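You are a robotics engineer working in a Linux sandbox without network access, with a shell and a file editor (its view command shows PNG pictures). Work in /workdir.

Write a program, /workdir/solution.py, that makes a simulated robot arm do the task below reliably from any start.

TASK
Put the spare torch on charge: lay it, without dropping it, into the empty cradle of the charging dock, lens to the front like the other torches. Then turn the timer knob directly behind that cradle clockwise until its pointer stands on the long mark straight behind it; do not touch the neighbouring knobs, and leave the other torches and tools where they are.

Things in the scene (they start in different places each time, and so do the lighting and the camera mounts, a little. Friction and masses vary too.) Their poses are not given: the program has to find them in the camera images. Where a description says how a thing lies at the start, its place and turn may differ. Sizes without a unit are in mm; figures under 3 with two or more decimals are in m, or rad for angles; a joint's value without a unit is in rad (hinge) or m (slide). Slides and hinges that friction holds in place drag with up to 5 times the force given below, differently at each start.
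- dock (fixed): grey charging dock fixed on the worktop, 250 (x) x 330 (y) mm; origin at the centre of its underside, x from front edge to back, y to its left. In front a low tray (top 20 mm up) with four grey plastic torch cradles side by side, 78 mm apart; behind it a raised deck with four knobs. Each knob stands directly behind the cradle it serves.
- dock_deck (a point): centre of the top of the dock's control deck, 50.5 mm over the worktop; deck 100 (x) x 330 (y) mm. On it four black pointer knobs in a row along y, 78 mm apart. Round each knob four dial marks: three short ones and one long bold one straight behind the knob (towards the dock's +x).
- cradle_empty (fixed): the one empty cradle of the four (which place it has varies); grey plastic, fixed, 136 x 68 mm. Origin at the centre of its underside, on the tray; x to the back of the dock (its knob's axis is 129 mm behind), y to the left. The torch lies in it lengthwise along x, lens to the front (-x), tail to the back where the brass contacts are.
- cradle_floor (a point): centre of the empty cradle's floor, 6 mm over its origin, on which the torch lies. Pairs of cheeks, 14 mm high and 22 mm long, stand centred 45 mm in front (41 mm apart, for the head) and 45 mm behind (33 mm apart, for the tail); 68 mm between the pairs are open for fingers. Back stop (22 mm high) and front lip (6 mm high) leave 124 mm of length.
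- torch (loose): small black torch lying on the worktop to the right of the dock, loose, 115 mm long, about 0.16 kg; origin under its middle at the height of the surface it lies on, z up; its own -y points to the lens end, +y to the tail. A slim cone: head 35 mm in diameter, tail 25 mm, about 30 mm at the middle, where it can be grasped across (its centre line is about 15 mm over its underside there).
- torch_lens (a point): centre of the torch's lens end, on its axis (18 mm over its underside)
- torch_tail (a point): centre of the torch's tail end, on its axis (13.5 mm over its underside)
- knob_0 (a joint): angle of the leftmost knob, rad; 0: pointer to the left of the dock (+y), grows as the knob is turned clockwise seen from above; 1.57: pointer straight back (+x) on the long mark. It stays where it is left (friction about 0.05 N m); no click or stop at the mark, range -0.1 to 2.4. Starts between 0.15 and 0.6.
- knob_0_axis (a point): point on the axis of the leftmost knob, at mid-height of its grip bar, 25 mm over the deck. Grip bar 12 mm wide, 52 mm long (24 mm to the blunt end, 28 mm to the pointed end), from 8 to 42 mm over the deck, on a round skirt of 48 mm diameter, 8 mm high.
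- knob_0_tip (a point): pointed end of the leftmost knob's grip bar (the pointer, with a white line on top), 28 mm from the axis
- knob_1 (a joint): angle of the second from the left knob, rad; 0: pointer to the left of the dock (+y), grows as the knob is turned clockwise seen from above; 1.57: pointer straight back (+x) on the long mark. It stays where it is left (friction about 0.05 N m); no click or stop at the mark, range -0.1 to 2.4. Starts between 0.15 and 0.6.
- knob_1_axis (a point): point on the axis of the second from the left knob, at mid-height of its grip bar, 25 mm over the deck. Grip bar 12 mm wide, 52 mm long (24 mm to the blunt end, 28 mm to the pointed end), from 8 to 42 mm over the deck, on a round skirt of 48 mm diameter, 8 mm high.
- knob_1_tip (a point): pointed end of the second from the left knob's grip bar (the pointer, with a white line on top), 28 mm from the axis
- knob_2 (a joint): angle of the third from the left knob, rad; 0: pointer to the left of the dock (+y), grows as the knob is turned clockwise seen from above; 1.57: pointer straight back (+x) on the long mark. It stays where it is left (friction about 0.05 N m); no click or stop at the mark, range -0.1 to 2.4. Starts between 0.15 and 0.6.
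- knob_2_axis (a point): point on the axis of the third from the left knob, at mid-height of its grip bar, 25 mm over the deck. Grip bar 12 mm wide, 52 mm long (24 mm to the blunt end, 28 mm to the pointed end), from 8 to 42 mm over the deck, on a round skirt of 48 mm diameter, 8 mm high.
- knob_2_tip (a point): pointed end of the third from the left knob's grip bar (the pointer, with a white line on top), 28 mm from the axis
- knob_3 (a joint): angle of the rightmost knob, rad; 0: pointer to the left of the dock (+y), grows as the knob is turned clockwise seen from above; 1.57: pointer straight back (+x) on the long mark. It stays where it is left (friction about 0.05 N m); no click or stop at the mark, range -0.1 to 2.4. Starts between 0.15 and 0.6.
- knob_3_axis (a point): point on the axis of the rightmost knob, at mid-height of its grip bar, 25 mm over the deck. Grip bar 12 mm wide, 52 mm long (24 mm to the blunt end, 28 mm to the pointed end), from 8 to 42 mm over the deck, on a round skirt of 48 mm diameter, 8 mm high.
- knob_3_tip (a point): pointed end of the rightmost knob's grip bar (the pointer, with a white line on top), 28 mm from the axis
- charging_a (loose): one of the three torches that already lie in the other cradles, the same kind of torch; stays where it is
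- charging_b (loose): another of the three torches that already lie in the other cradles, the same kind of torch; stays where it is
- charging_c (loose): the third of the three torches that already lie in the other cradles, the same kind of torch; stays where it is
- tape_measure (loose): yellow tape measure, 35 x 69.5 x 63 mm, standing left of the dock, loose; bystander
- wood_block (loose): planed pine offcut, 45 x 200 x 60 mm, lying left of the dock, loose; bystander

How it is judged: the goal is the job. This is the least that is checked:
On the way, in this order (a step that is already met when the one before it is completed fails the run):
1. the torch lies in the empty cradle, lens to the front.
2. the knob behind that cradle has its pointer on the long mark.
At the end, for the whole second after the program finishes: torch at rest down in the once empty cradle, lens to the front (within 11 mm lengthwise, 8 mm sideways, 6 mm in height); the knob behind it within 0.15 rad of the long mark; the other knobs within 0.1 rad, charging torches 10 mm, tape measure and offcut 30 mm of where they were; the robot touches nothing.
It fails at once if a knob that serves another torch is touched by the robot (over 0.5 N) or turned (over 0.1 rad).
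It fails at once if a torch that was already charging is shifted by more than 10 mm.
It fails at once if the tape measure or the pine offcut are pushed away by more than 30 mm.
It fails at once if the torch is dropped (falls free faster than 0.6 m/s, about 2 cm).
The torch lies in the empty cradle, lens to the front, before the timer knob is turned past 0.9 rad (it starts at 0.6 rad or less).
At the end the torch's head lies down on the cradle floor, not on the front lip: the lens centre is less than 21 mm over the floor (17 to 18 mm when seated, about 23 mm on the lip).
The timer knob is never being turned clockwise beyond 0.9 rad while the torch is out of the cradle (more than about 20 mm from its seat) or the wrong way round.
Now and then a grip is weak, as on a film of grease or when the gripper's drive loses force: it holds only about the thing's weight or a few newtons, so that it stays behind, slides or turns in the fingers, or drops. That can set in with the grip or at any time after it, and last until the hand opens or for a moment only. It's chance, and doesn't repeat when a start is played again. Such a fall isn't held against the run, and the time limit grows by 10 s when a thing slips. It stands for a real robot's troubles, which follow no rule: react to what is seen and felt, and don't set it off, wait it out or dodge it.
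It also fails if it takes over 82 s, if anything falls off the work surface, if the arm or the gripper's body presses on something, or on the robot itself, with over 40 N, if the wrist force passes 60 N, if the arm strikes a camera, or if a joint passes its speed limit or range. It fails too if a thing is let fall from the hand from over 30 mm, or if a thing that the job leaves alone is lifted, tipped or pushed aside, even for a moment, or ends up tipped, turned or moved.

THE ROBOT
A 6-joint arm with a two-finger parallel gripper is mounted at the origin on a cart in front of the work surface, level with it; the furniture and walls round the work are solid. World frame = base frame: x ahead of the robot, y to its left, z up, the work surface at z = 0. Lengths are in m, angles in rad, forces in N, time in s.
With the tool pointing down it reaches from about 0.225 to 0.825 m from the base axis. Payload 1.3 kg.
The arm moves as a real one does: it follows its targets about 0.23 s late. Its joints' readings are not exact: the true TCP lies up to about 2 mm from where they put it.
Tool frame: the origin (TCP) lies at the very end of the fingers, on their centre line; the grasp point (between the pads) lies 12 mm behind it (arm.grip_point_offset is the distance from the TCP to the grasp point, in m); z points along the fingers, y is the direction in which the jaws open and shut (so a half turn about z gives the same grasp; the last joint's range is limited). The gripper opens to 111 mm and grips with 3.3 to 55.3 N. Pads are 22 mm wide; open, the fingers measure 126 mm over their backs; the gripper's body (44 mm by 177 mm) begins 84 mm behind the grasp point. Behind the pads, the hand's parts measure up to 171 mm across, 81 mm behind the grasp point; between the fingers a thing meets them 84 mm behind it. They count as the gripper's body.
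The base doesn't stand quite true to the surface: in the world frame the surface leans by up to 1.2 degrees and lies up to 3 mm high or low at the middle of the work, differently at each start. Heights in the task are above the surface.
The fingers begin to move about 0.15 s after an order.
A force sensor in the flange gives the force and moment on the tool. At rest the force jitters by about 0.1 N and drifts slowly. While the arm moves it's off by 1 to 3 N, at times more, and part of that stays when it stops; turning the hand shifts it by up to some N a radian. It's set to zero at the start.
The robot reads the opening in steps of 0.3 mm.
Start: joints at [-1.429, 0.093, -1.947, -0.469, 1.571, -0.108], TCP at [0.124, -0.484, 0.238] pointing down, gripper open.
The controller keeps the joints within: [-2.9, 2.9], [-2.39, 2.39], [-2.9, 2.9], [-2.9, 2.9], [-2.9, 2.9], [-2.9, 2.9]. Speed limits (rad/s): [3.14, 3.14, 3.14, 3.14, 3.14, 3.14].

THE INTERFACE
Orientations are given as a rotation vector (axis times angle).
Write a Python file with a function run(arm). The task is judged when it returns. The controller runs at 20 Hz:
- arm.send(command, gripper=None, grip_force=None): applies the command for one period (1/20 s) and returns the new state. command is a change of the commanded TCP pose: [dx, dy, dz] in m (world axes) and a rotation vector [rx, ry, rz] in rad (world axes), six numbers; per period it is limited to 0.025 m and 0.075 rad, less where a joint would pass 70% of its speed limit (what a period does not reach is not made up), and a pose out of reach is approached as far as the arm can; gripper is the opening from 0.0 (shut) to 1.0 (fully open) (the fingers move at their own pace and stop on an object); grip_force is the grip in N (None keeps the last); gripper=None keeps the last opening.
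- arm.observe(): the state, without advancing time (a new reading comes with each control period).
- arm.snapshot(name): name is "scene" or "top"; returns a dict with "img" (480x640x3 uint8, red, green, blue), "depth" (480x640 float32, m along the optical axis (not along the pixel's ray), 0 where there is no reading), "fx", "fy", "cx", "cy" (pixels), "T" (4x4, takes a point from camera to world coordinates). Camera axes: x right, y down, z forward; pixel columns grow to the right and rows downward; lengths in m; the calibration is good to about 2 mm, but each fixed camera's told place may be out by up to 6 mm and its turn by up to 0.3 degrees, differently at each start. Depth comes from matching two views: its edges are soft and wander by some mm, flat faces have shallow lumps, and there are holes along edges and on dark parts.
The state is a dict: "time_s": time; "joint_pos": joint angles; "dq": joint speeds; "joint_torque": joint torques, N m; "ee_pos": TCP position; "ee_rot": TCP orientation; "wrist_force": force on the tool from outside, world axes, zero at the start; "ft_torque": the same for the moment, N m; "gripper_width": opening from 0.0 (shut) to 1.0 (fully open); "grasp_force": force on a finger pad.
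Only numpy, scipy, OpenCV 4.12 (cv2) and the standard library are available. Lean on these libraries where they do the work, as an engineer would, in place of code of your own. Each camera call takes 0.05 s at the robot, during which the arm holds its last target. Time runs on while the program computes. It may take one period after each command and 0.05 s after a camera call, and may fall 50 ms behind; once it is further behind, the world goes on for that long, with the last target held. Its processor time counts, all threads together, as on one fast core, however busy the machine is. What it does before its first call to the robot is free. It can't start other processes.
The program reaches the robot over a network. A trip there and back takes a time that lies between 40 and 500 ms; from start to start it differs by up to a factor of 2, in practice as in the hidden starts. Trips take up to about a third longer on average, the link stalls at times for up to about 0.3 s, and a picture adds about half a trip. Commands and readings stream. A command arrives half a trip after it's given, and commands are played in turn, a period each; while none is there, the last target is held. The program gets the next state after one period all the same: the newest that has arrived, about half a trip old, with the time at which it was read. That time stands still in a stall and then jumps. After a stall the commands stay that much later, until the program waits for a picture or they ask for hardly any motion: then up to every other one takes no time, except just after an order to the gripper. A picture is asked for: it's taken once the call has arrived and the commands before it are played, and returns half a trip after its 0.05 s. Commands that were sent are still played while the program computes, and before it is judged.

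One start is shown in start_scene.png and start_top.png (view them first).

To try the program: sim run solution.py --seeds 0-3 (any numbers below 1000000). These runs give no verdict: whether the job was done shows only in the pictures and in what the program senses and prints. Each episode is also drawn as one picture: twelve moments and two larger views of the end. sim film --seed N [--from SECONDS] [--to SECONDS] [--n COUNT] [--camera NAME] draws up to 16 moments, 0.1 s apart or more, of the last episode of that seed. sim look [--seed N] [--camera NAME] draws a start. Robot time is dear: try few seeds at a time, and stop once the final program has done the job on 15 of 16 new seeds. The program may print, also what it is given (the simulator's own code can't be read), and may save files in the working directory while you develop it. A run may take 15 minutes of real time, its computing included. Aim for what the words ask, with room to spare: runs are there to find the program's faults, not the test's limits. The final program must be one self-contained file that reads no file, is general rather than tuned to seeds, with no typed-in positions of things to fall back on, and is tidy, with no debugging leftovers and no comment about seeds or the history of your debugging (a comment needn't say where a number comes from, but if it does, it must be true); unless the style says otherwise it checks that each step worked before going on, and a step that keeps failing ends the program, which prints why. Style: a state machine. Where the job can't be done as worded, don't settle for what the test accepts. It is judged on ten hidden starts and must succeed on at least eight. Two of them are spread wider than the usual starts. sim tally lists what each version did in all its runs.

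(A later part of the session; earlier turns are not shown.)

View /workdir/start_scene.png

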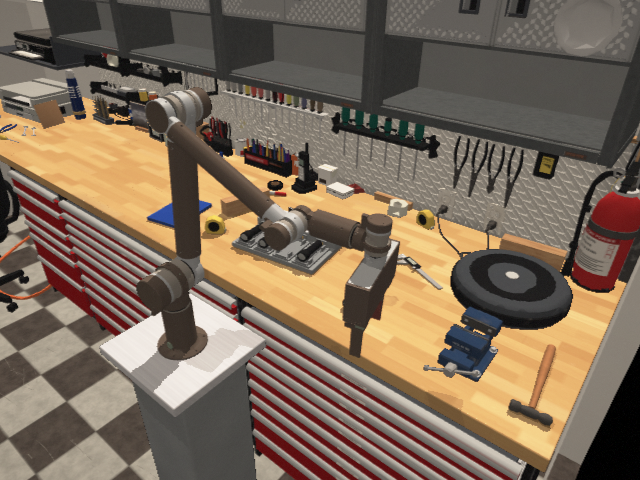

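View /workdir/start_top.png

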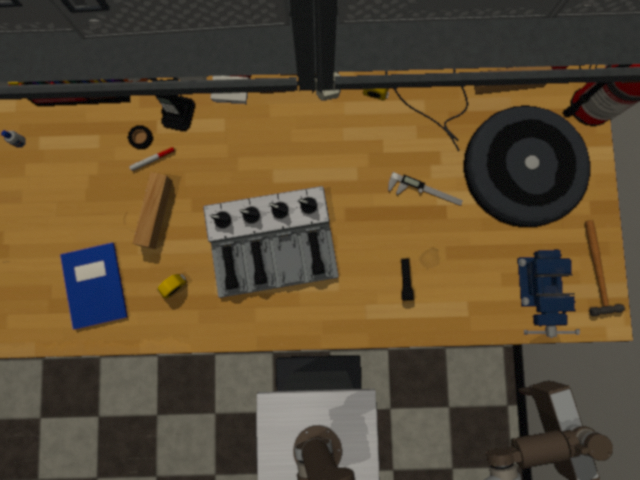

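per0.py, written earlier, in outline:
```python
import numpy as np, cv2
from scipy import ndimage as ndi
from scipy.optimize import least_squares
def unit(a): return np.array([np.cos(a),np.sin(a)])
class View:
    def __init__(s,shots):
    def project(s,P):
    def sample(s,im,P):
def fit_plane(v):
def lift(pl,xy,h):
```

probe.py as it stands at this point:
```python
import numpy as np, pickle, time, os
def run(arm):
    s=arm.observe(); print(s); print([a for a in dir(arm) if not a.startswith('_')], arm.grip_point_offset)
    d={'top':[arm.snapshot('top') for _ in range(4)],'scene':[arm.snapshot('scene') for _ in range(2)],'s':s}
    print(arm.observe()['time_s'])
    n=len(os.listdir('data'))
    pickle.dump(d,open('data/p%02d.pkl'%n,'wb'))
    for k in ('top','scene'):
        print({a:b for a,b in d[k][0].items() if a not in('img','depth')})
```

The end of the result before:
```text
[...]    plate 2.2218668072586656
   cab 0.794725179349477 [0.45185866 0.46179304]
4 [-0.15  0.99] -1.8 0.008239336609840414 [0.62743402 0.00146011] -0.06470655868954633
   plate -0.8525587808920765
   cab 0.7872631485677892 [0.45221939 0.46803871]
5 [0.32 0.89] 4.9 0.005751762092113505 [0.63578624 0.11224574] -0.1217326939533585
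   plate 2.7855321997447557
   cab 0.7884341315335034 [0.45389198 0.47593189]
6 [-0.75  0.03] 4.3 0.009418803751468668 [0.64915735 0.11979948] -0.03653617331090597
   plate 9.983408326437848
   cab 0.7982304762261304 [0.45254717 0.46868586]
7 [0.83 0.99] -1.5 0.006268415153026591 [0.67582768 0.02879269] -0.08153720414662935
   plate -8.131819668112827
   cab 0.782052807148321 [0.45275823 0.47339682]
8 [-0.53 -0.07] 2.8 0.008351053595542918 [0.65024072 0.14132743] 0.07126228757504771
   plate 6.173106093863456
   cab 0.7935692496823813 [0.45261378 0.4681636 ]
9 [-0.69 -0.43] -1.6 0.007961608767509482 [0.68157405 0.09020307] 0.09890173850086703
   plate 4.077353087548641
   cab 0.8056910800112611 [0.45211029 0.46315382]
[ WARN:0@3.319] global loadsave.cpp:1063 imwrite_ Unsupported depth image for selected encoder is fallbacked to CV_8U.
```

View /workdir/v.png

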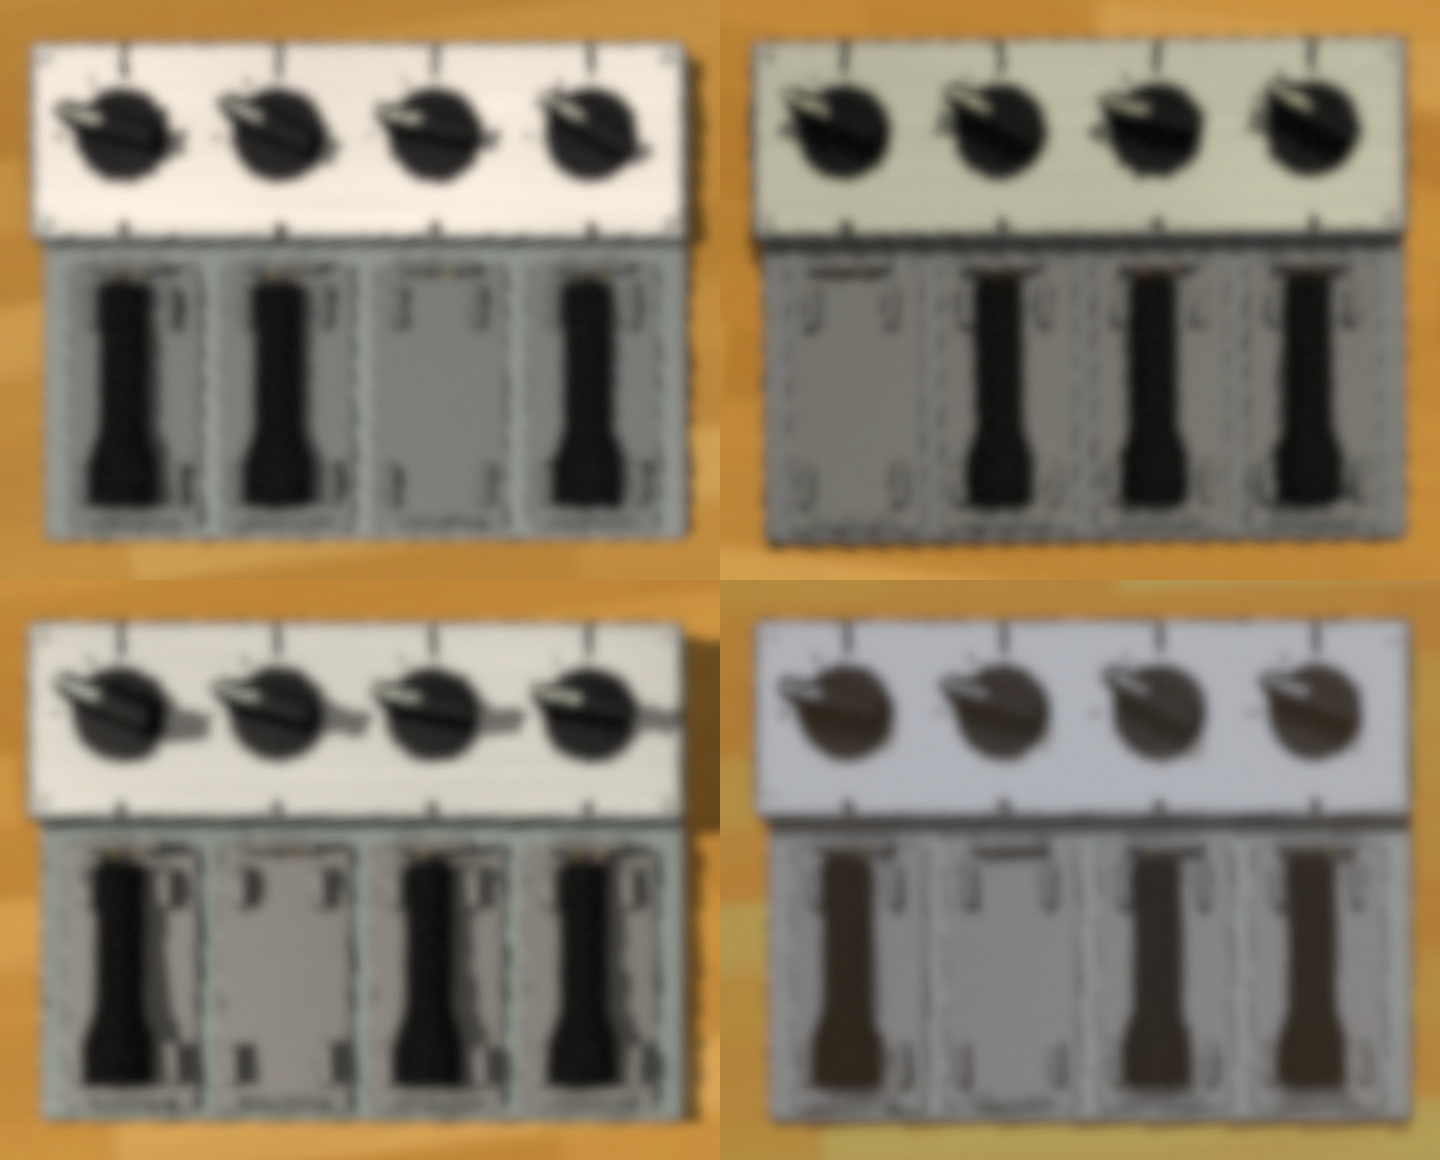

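```bash
cd /workdir; cat > per1.py <<'E'
from per0 import *
def rot2(a): return np.array([[np.cos(a),-np.sin(a)],[np.sin(a),np.cos(a)]])
def edges(v,im,P,N,reach):
    t=np.arange(-reach,reach+1e-9,0.0004)
    pr=v.sample(im,P[:,None]+t[:,None]*np.c_[N,np.zeros(len(N))][:,None])
    g=ndi.gaussian_filter1d(pr,3,axis=1,order=1,mode='nearest')
    k=g.argmax(1); top=g.max(1)
    w=np.clip(g-0.6*top[:,None],0,None)*(abs(t-t[k][:,None])<0.004)
    return (w*t).sum(1)/(w.sum(1)+1e-9),top
def fit_outline(v,im,pl,c,a,p,n,h,reaches):
    for r in reaches:
        R=rot2(a); q=p@R.T; N=n@R.T
        off,top=edges(v,im,lift(pl,c+q,h),N,r)
        A=np.c_[N,q[:,0]*N[:,1]-q[:,1]*N[:,0],np.ones(len(q))]
        w=np.ones(len(q))*(top>0.25*np.median(top)); w0=w.copy()
        for _ in range(6):
            x=np.linalg.lstsq(A*w[:,None],off*w,rcond=None)[0]; res=off-A@x
            w=w0/np.sqrt(1+(res/0.001)**2)
        c=c+x[:2]; a=a+x[2]
    return c,a,x[3],res
def deck_outline():
    p=[];n=[]
    for s in(-1,1):
        for y in np.arange(-.15,.151,.005):
            if abs((y+.195)%.078-.039)<.028 : p.append((s*.05,y));n.append((s,0))
        for x in np.arange(-.036,.037,.003): p.append((x,s*.165));n.append((0,s))
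    return np.array(p),np.array(n,float)
def radius(s): return np.interp(s,[-.0575,.012,.035,.0575],[.0125,.0130,.0175,.0175])
def torch_outline():
    p=[];n=[]
    for s in(-1,1):
        for x in np.arange(-.051,.052,.003): p.append((x,s*radius(x)));n.append((0,s))
        for y in np.linspace(-.6,.6,9)*radius(s*.0575): p.append((s*.0575,y));n.append((s,0))
    return np.array(p),np.array(n,float)
def ortho(v,im,pl,h,x,y):
    return v.sample(im,lift(pl,np.stack(np.meshgrid(x,y,indexing='ij'),-1),h))
def search_torch(v,pl,dc,da):
    st=.003; x=np.arange(.27,.82,st); y=np.arange(-.6,.45,st)
    I=ortho(v,v.img[...,0],pl,.016,x,y); wood=np.median(I)
    D=np.clip((0.7-I/wood)/0.45,0,1).astype(np.float32)
    G=np.stack(np.meshgrid(x,y,indexing='ij'),-1); L=(G-dc)@rot2(da)
    ok=~((abs(L[...,0]+.075)<.125)&(abs(L[...,1])<.165))
    g=np.stack(np.meshgrid(*[np.arange(-24,25)*st]*2,indexing='ij'),-1); best=(-9,)
    for a in np.arange(0,np.pi,np.pi/24):
        l=abs(g@rot2(a)); ins=(l[...,0]<.055)&(l[...,1]<.012); ring=(l[...,0]<.072)&(l[...,1]<.029)&~((l[...,0]<.062)&(l[...,1]<.02))
        S=cv2.filter2D(D,-1,(ins/ins.sum()-ring/ring.sum()).astype(np.float32))*ok
        k=np.unravel_index(S.argmax(),S.shape)
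        if S[k]>best[0]: best=S[k],G[k],a
    return best
if __name__=='__main__':
    import pickle,time
    prof=[]
    for i in range(10):
        d=pickle.load(open('data/p%02d.pkl'%i,'rb')); v=View(d['top']); pl=fit_plane(v)
        e,c0,a0=find_deck(v,pl)
        c,a,g,res=fit_outline(v,-v.img[...,2],pl,c0,a0,*deck_outline(),.0505,(.008,.005))
        p,n=deck_outline()
        print(i,'deck',((c-c0)*1e3).round(1),round(a-a0,4),round(g*1e3,2),round(res.std()*1e3,2),[round(res[n[:,k]!=0].mean()*1e3,2) for k in(0,1)])
        th=np.radians(np.r_[-40:10:6,140:215:6,110:140:6]); n=np.stack([np.cos(th),np.sin(th)],1)
        th=np.radians(np.arange(0,360,6)); n=np.stack([np.cos(th),np.sin(th)],1)
        o=[]
        for k in range(4):
            kc=c+rot2(a)@[.003,.117-.078*k]
            off,_=edges(v,v.img[...,1],lift(pl,kc+n@rot2(a).T*.024,.056),n@rot2(a).T,.006)
            A=np.c_[n,np.ones(len(n))]; m=(abs(n[:,0])>.8)
            x=np.linalg.lstsq(A[m],off[m],rcond=None)[0]; o.append(x*1e3)
        print('   skirts',np.mean(o,0).round(1),np.std(o,0).round(1))
        t0=time.time(); s,tc,ta=search_torch(v,pl,c,a); t0=time.time()-t0
        r=[fit_outline(v,v.img[...,0],pl,tc,ta+f,*torch_outline(),.016,(.009,.006,.005)) for f in(0,np.pi)]
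        r.sort(key=lambda x:x[3].std()); print('   torch',round(s,2),r[0][0].round(4),round(r[0][1],2),round(r[0][2]*1e3,1),[round(x[3].std()*1e3,2) for x in r],round(t0,2)); prof.append(r[0][3]+r[0][2])
        for k in range(4):
            r=fit_outline(v,v.img[...,0],pl,c+rot2(a)@[-.125,.117-.078*k],a+np.pi,*torch_outline(),.042,(.006,.005))
            if r[3].std()<.0012: print('      ch',k,(((r[0]-c)@rot2(a)-[0,.117-.078*k])*1e3).round(1),round(r[1]-a-np.pi,3),round(r[3].std()*1e3,2))
    print((np.mean(prof,0)*1e3).round(1))
E
python3 per1.py
```

```text
0 deck [0.9 1.1] 0.001 -1.71 0.14 [np.float64(-0.03), np.float64(0.05)]
   skirts [-1.7 -0.1 -1. ] [0.1 0.6 0.1]
   torch 0.9 [ 0.3767 -0.3402] 1.3 -1.1 [np.float64(0.88), np.float64(2.08)] 0.13
      ch 0 [-126.7    0.2] 0.008 0.93
      ch 1 [-127.     0.8] 0.003 0.85
      ch 3 [-126.4    1.9] -0.001 0.7
1 deck [2.1 0.8] 0.0064 -1.57 0.29 [np.float64(0.15), np.float64(-0.28)]
   skirts [-1.2  1.2 -0.7] [0.3 1.  0.3]
   torch 0.95 [ 0.5556 -0.3137] 0.49 1.2 [np.float64(1.17), np.float64(1.76)] 0.15
      ch 2 [-125.5    3.2] 0.003 1.16
      ch 3 [-125.1    3.6] -0.0 1.17
2 deck [0.9 0.9] 0.0078 -1.6 0.23 [np.float64(-0.04), np.float64(0.07)]
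   skirts [-1.7  0.3 -0.6] [0.2 0.5 0.1]
   torch 0.93 [ 0.4554 -0.3015] 4.16 -0.7 [np.float64(0.55), np.float64(1.98)] 0.15
      ch 0 [-125.2    1.5] 0.003 0.95
      ch 1 [-125.5    1.8] -0.003 1.06
      ch 3 [-127.     2.2] -0.003 0.68
3 deck [ 2.3 -0.1] -0.0104 -1.48 0.18 [np.float64(-0.01), np.float64(0.02)]
   skirts [-1.5  0.  -1. ] [0.1 0.4 0.1]
   torch 0.91 [ 0.4546 -0.166 ] 2.11 -1.1 [np.float64(0.48), np.float64(1.95)] 0.16
      ch 0 [-125.7    1.8] -0.003 0.79
      ch 2 [-126.8    2.2] -0.002 0.97
      ch 3 [-124.4    2.5] 0.003 1.19
4 deck [ 0.6 -1. ] -0.0031 -1.78 0.28 [np.float64(0.16), np.float64(-0.29)]
   skirts [-1.5  0.5 -0.8] [0.3 1.2 0.3]
   torch 0.95 [ 0.3914 -0.3592] 0.54 -0.3 [np.float64(0.37), np.float64(1.85)] 0.13
      ch 0 [-126.2    2.6] -0.001 0.87
      ch 1 [-126.6    3.1] -0.002 1.01
      ch 2 [-124.4    3.6] -0.002 0.87
5 deck [1.1 2.4] -0.002 -1.51 0.19 [np.float64(-0.04), np.float64(0.07)]
   skirts [-1.9 -1.  -0.8] [0.2 0.3 0.1]
   torch 0.99 [ 0.5756 -0.3243] -0.03 0.5 [np.float64(0.56), np.float64(1.73)] 0.1
6 deck [ 1.7 -0.8] 0.0025 -1.51 0.22 [np.float64(0.07), np.float64(-0.11)]
   skirts [-1.7 -0.3 -0.5] [0.1 0.4 0.1]
   torch 0.77 [ 0.3762 -0.3274] 2.21 -0.6 [np.float64(0.82), np.float64(2.17)] 0.1
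      ch 0 [-125.6    2. ] 0.003 1.0
      ch 2 [-125.5    2.5] 0.001 1.16
7 deck [0.9 1. ] 0.0016 -1.43 0.2 [np.float64(-0.06), np.float64(0.12)]
   skirts [-1.4  0.6 -0.6] [0.2 0.7 0.2]
   torch 0.97 [ 0.4725 -0.3564] 0.15 0.2 [np.float64(0.65), np.float64(1.93)] 0.11
      ch 1 [-127.3    2.8] 0.0 1.0
8 deck [ 1.7 -1.1] 0.0126 -1.7 0.23 [np.float64(0.14), np.float64(-0.24)]
   skirts [-1.4  0.2 -0.9] [0.1 0.4 0. ]
   torch 0.93 [ 0.475 -0.359] 4.23 -0.8 [np.float64(0.56), np.float64(1.98)] 0.14
      ch 0 [-125.7    1.1] 0.004 0.82
      ch 1 [-124.8    1.6] 0.004 0.91
      ch 3 [-124.2    2.6] 0.007 1.06
9 deck [ 1.4 -0.9] -0.0188 -1.44 0.24 [np.float64(0.12), np.float64(-0.21)]
   skirts [-1.5  0.6 -0.2] [0.2 0.7 0.3]
   torch 0.93 [ 0.4908 -0.2477] 2.17 -0.5 [np.float64(0.74), np.float64(2.0)] 0.13
[-0.2 -0.2 -0.3 -0.3 -0.3 -0.4 -0.4 -0.4 -0.4 -0.5 -0.5 -0.5 -0.4 -0.5
 -0.4 -0.4 -0.4 -0.5 -0.5 -0.5 -0.5 -0.5 -0.8 -0.9 -0.7 -0.4 -0.1  0.1
  0.1 -0.1 -0.1 -0.1 -0.1 -0.2 -0.3 -0.   0.1  0.2  0.2  0.2  0.2  0.1
 -0.  -0.1 -0.5 -0.4 -0.4 -0.4 -0.4 -0.3 -0.3 -0.4 -0.4 -0.4 -0.4 -0.4
 -0.4 -0.4 -0.4 -0.4 -0.4 -0.4 -0.5 -0.5 -0.6 -0.5 -0.8 -1.  -0.9 -0.7
 -0.5 -0.5  0.  -0.  -0.  -0.4  0.1 -0.4 -0.  -0.4 -0.   0.2  0.3  0.4
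  0.4  0.3  0.2  0. ]
```

```bash
cd /workdir; python3 - <<'E'
a=open('per0.py').read().split("if __name__")[0]; b=open('per1.py').read().split("if __name__")[0].replace('from per0 import *','')
open('ex1.py','w').write(a+b+'''
import pickle
from scipy.spatial.transform import Rotation as Rot
def down(y): return Rot.from_euler('z',y)*Rot.from_rotvec([np.pi,0,0])
def run(arm):
    log=[];pics=[]
    v=View([arm.snapshot('top') for _ in range(2)]); pl=fit_plane(v)
    e,c,a=find_deck(v,pl); c,a,_,_=fit_outline(v,-v.img[...,2],pl,c,a,*deck_outline(),.0505,(.008,.005))
    s,tc,ta=search_torch(v,pl,c,a)
    tc,ta,_,_=min([fit_outline(v,v.img[...,0],pl,tc,ta+f,*torch_outline(),.016,(.009,.006,.005)) for f in(0,np.pi)],key=lambda x:x[3].std())
    st=arm.observe(); S=dict(p=st['ee_pos'].copy(),R=Rot.from_rotvec(st['ee_rot']),st=st); m=S['R'].as_matrix(); S['y']=np.arctan2(m[1,0],m[0,0])
    def step(p,y,**k):
        R=down(y); S['st']=arm.send(np.r_[p-S['p'],(R*S['R'].inv()).as_rotvec()],**k); S.update(p=np.array(p),R=R,y=y); log.append((S['p'],y,S['st']))
    def move(p,y,vm=.25):
        p=np.array(p);p0,y0=S['p'],S['y']; n=int(max(np.linalg.norm(p-p0)/vm,abs(y-y0)/1.2,.25)*1.57*20)+1
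        for i in range(1,n+1):
            u=.5-.5*np.cos(np.pi*i/n); step(p0+u*(p-p0),y0+u*(y-y0))
    def wait(t,**k):
        for _ in range(int(t*20)): step(S['p'],S['y'],**k)
    def pic(n):
        wait(.5); t=arm.snapshot('top'); s=arm.snapshot('scene'); wait(.1); pics.append((n,t,s,S['st'],S['p'],S['y']))
        print(n,S['st']['time_s'],((S['st']['ee_pos']-S['p'])*1e3).round(2),S['st']['joint_pos'].round(2),S['y'],S['st']['wrist_force'].round(1),S['st']['gripper_width']*111,S['st']['grasp_force'])
    wait(.1,gripper=0.)
    y=ta-np.pi; z0=pl@np.r_[tc,1]
    move([.33,-.3,.2],-.8)
    q=np.r_[tc[0],tc[1]+.12]
    move([*q,.03],0); pic('closed')
    F0=S['st']['wrist_force'][2]; move([*q,z0+.012],0)
    while S['st']['wrist_force'][2]-F0<5 and S['p'][2]>z0-.02: step(S['p']-[0,0,.0003],0)
    wait(.8); print('touch',S['p'][2],S['st']['ee_pos'][2],z0,S['st']['wrist_force']); zt=S['st']['ee_pos'][2]
    move([*q,.03],0); wait(.6,gripper=1.); pic('open0')
    move([*q,.07],0);move([*tc,.07],y); move([*tc,zt+.005],y,.1); pic('around')
    wait(1.2,gripper=0.,grip_force=25); pic('grasp')
    move([*tc,.05],y); pic('lift')
    move([*tc,.05],0); pic('lift0')
    move([.38,-.15,.05],0); pic('front')
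    move([.38,-.15,.09],a);
    cr=c+rot2(a)@[-.128,-.039]
    move([*cr,.09],a); move([*cr,.065],a); pic('over')
    move([*cr,.09],a); move([*tc,.09],0); move([*tc,zt+.005],0); wait(1,gripper=.6); move([*tc,.1],0); pic('end')
    pickle.dump((log,pics,pl,c,a,tc,ta),open('data/ex1.pkl','wb'))
''')
E
sim run ex1.py --seeds 0; cat > v4.py <<'E'
import pickle,numpy as np,cv2
log,pics,*_=pickle.load(open('data/ex1.pkl','rb'))
from per0 import View
for cam,fn in((1,'v.png'),(2,'v2.png')):
    T=[]
    for p in pics:
        v=View([p[cam]]); u=v.project(p[3]['ee_pos']+[0,0,.05]).astype(int)
        T.append(cv2.resize(p[cam]['img'][u[1]-75:u[1]+75,u[0]-75:u[0]+75,::-1],None,fx=4,fy=4,interpolation=cv2.INTER_CUBIC))
    cv2.imwrite(fn,np.vstack([np.hstack(T[i:i+3]) for i in(0,3,6)]))
E
python3 v4.py
```

View /workdir/v.png

View /workdir/v2.png

```text
seed 0: ran (37.15 s, 0.08 s of it while the program computed)
  peaks (forces smoothed over 0.04 s; joint_speed as a share of its limit): {'wrist_N': 22.56, 'joint_speed': 0.38}
  printed:
    closed 4.6333 [ 0.18 -2.28  1.6 ] [-0.66  0.44 -2.4  -1.28  1.58 -0.66] 0.0 [-5.4 -2.3 -0.3] 0.3176565874730021 0.0
    touch -0.0038909505246762428 0.0001820981031234615 0.0030090494753237523 [-13.85953762   4.07630258  20.03447878]
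    open0 11.05 [ 0.12 -2.28  1.55] [-0.66  0.44 -2.4  -1.28  1.58 -0.66] 0.0 [-5.4 -2.4 -0.2] 110.86214902807775 0.0
    around 16.0417 [ 0.1  -2.33  1.57] [-0.84  0.59 -2.19 -1.22  1.56  1.01] -1.8442572739329315 [ 2.  -1.2 -0.3] 110.86214902807775 0.0
    grasp 18.2583 [-0.72 -2.81  1.43] [-0.84  0.59 -2.19 -1.22  1.56  1.01] -1.8442572739329315 [ 2.1 -1.3 -0.3] 30.177375809935203 24.963701429630873
    lift 19.725 [-0.03 -2.13  1.31] [-0.84  0.47 -2.18 -1.08  1.56  1.01] -1.8442572739329315 [ 2.1 -0.4 -2.1] 30.177375809935203 24.96373911912997
    lift0 23.2333 [ 0.59 -2.87  2.23] [-0.85  0.47 -2.18 -1.08  1.58 -0.85] 0.0 [-5.3 -2.4 -2.3] 30.177375809935203 24.963862449817498
    front 25.4667 [ 0.13 -2.43  1.56] [-0.52  0.34 -2.47 -1.25  1.58 -0.51] 0.0 [-5.2 -2.7 -2.6] 30.177375809935203 24.96358398462803
    over 29.25 [ 0.17 -2.29  1.61] [ 0.08  0.42 -2.19 -1.05  1.57  0.23] -0.1494825513557612 [-5.2 -1.5 -2. ] 30.177375809935203 24.963959030477554
    end 35.7417 [-0.11 -2.36  1.41] [-0.85  0.35 -2.14 -0.92  1.58 -0.85] 0.0 [-5.7 -3.  -0.8] 66.70788336933045 0.0
seed 0 drawn, picture: /workdir/pics/film_11_0.png
1 run
```

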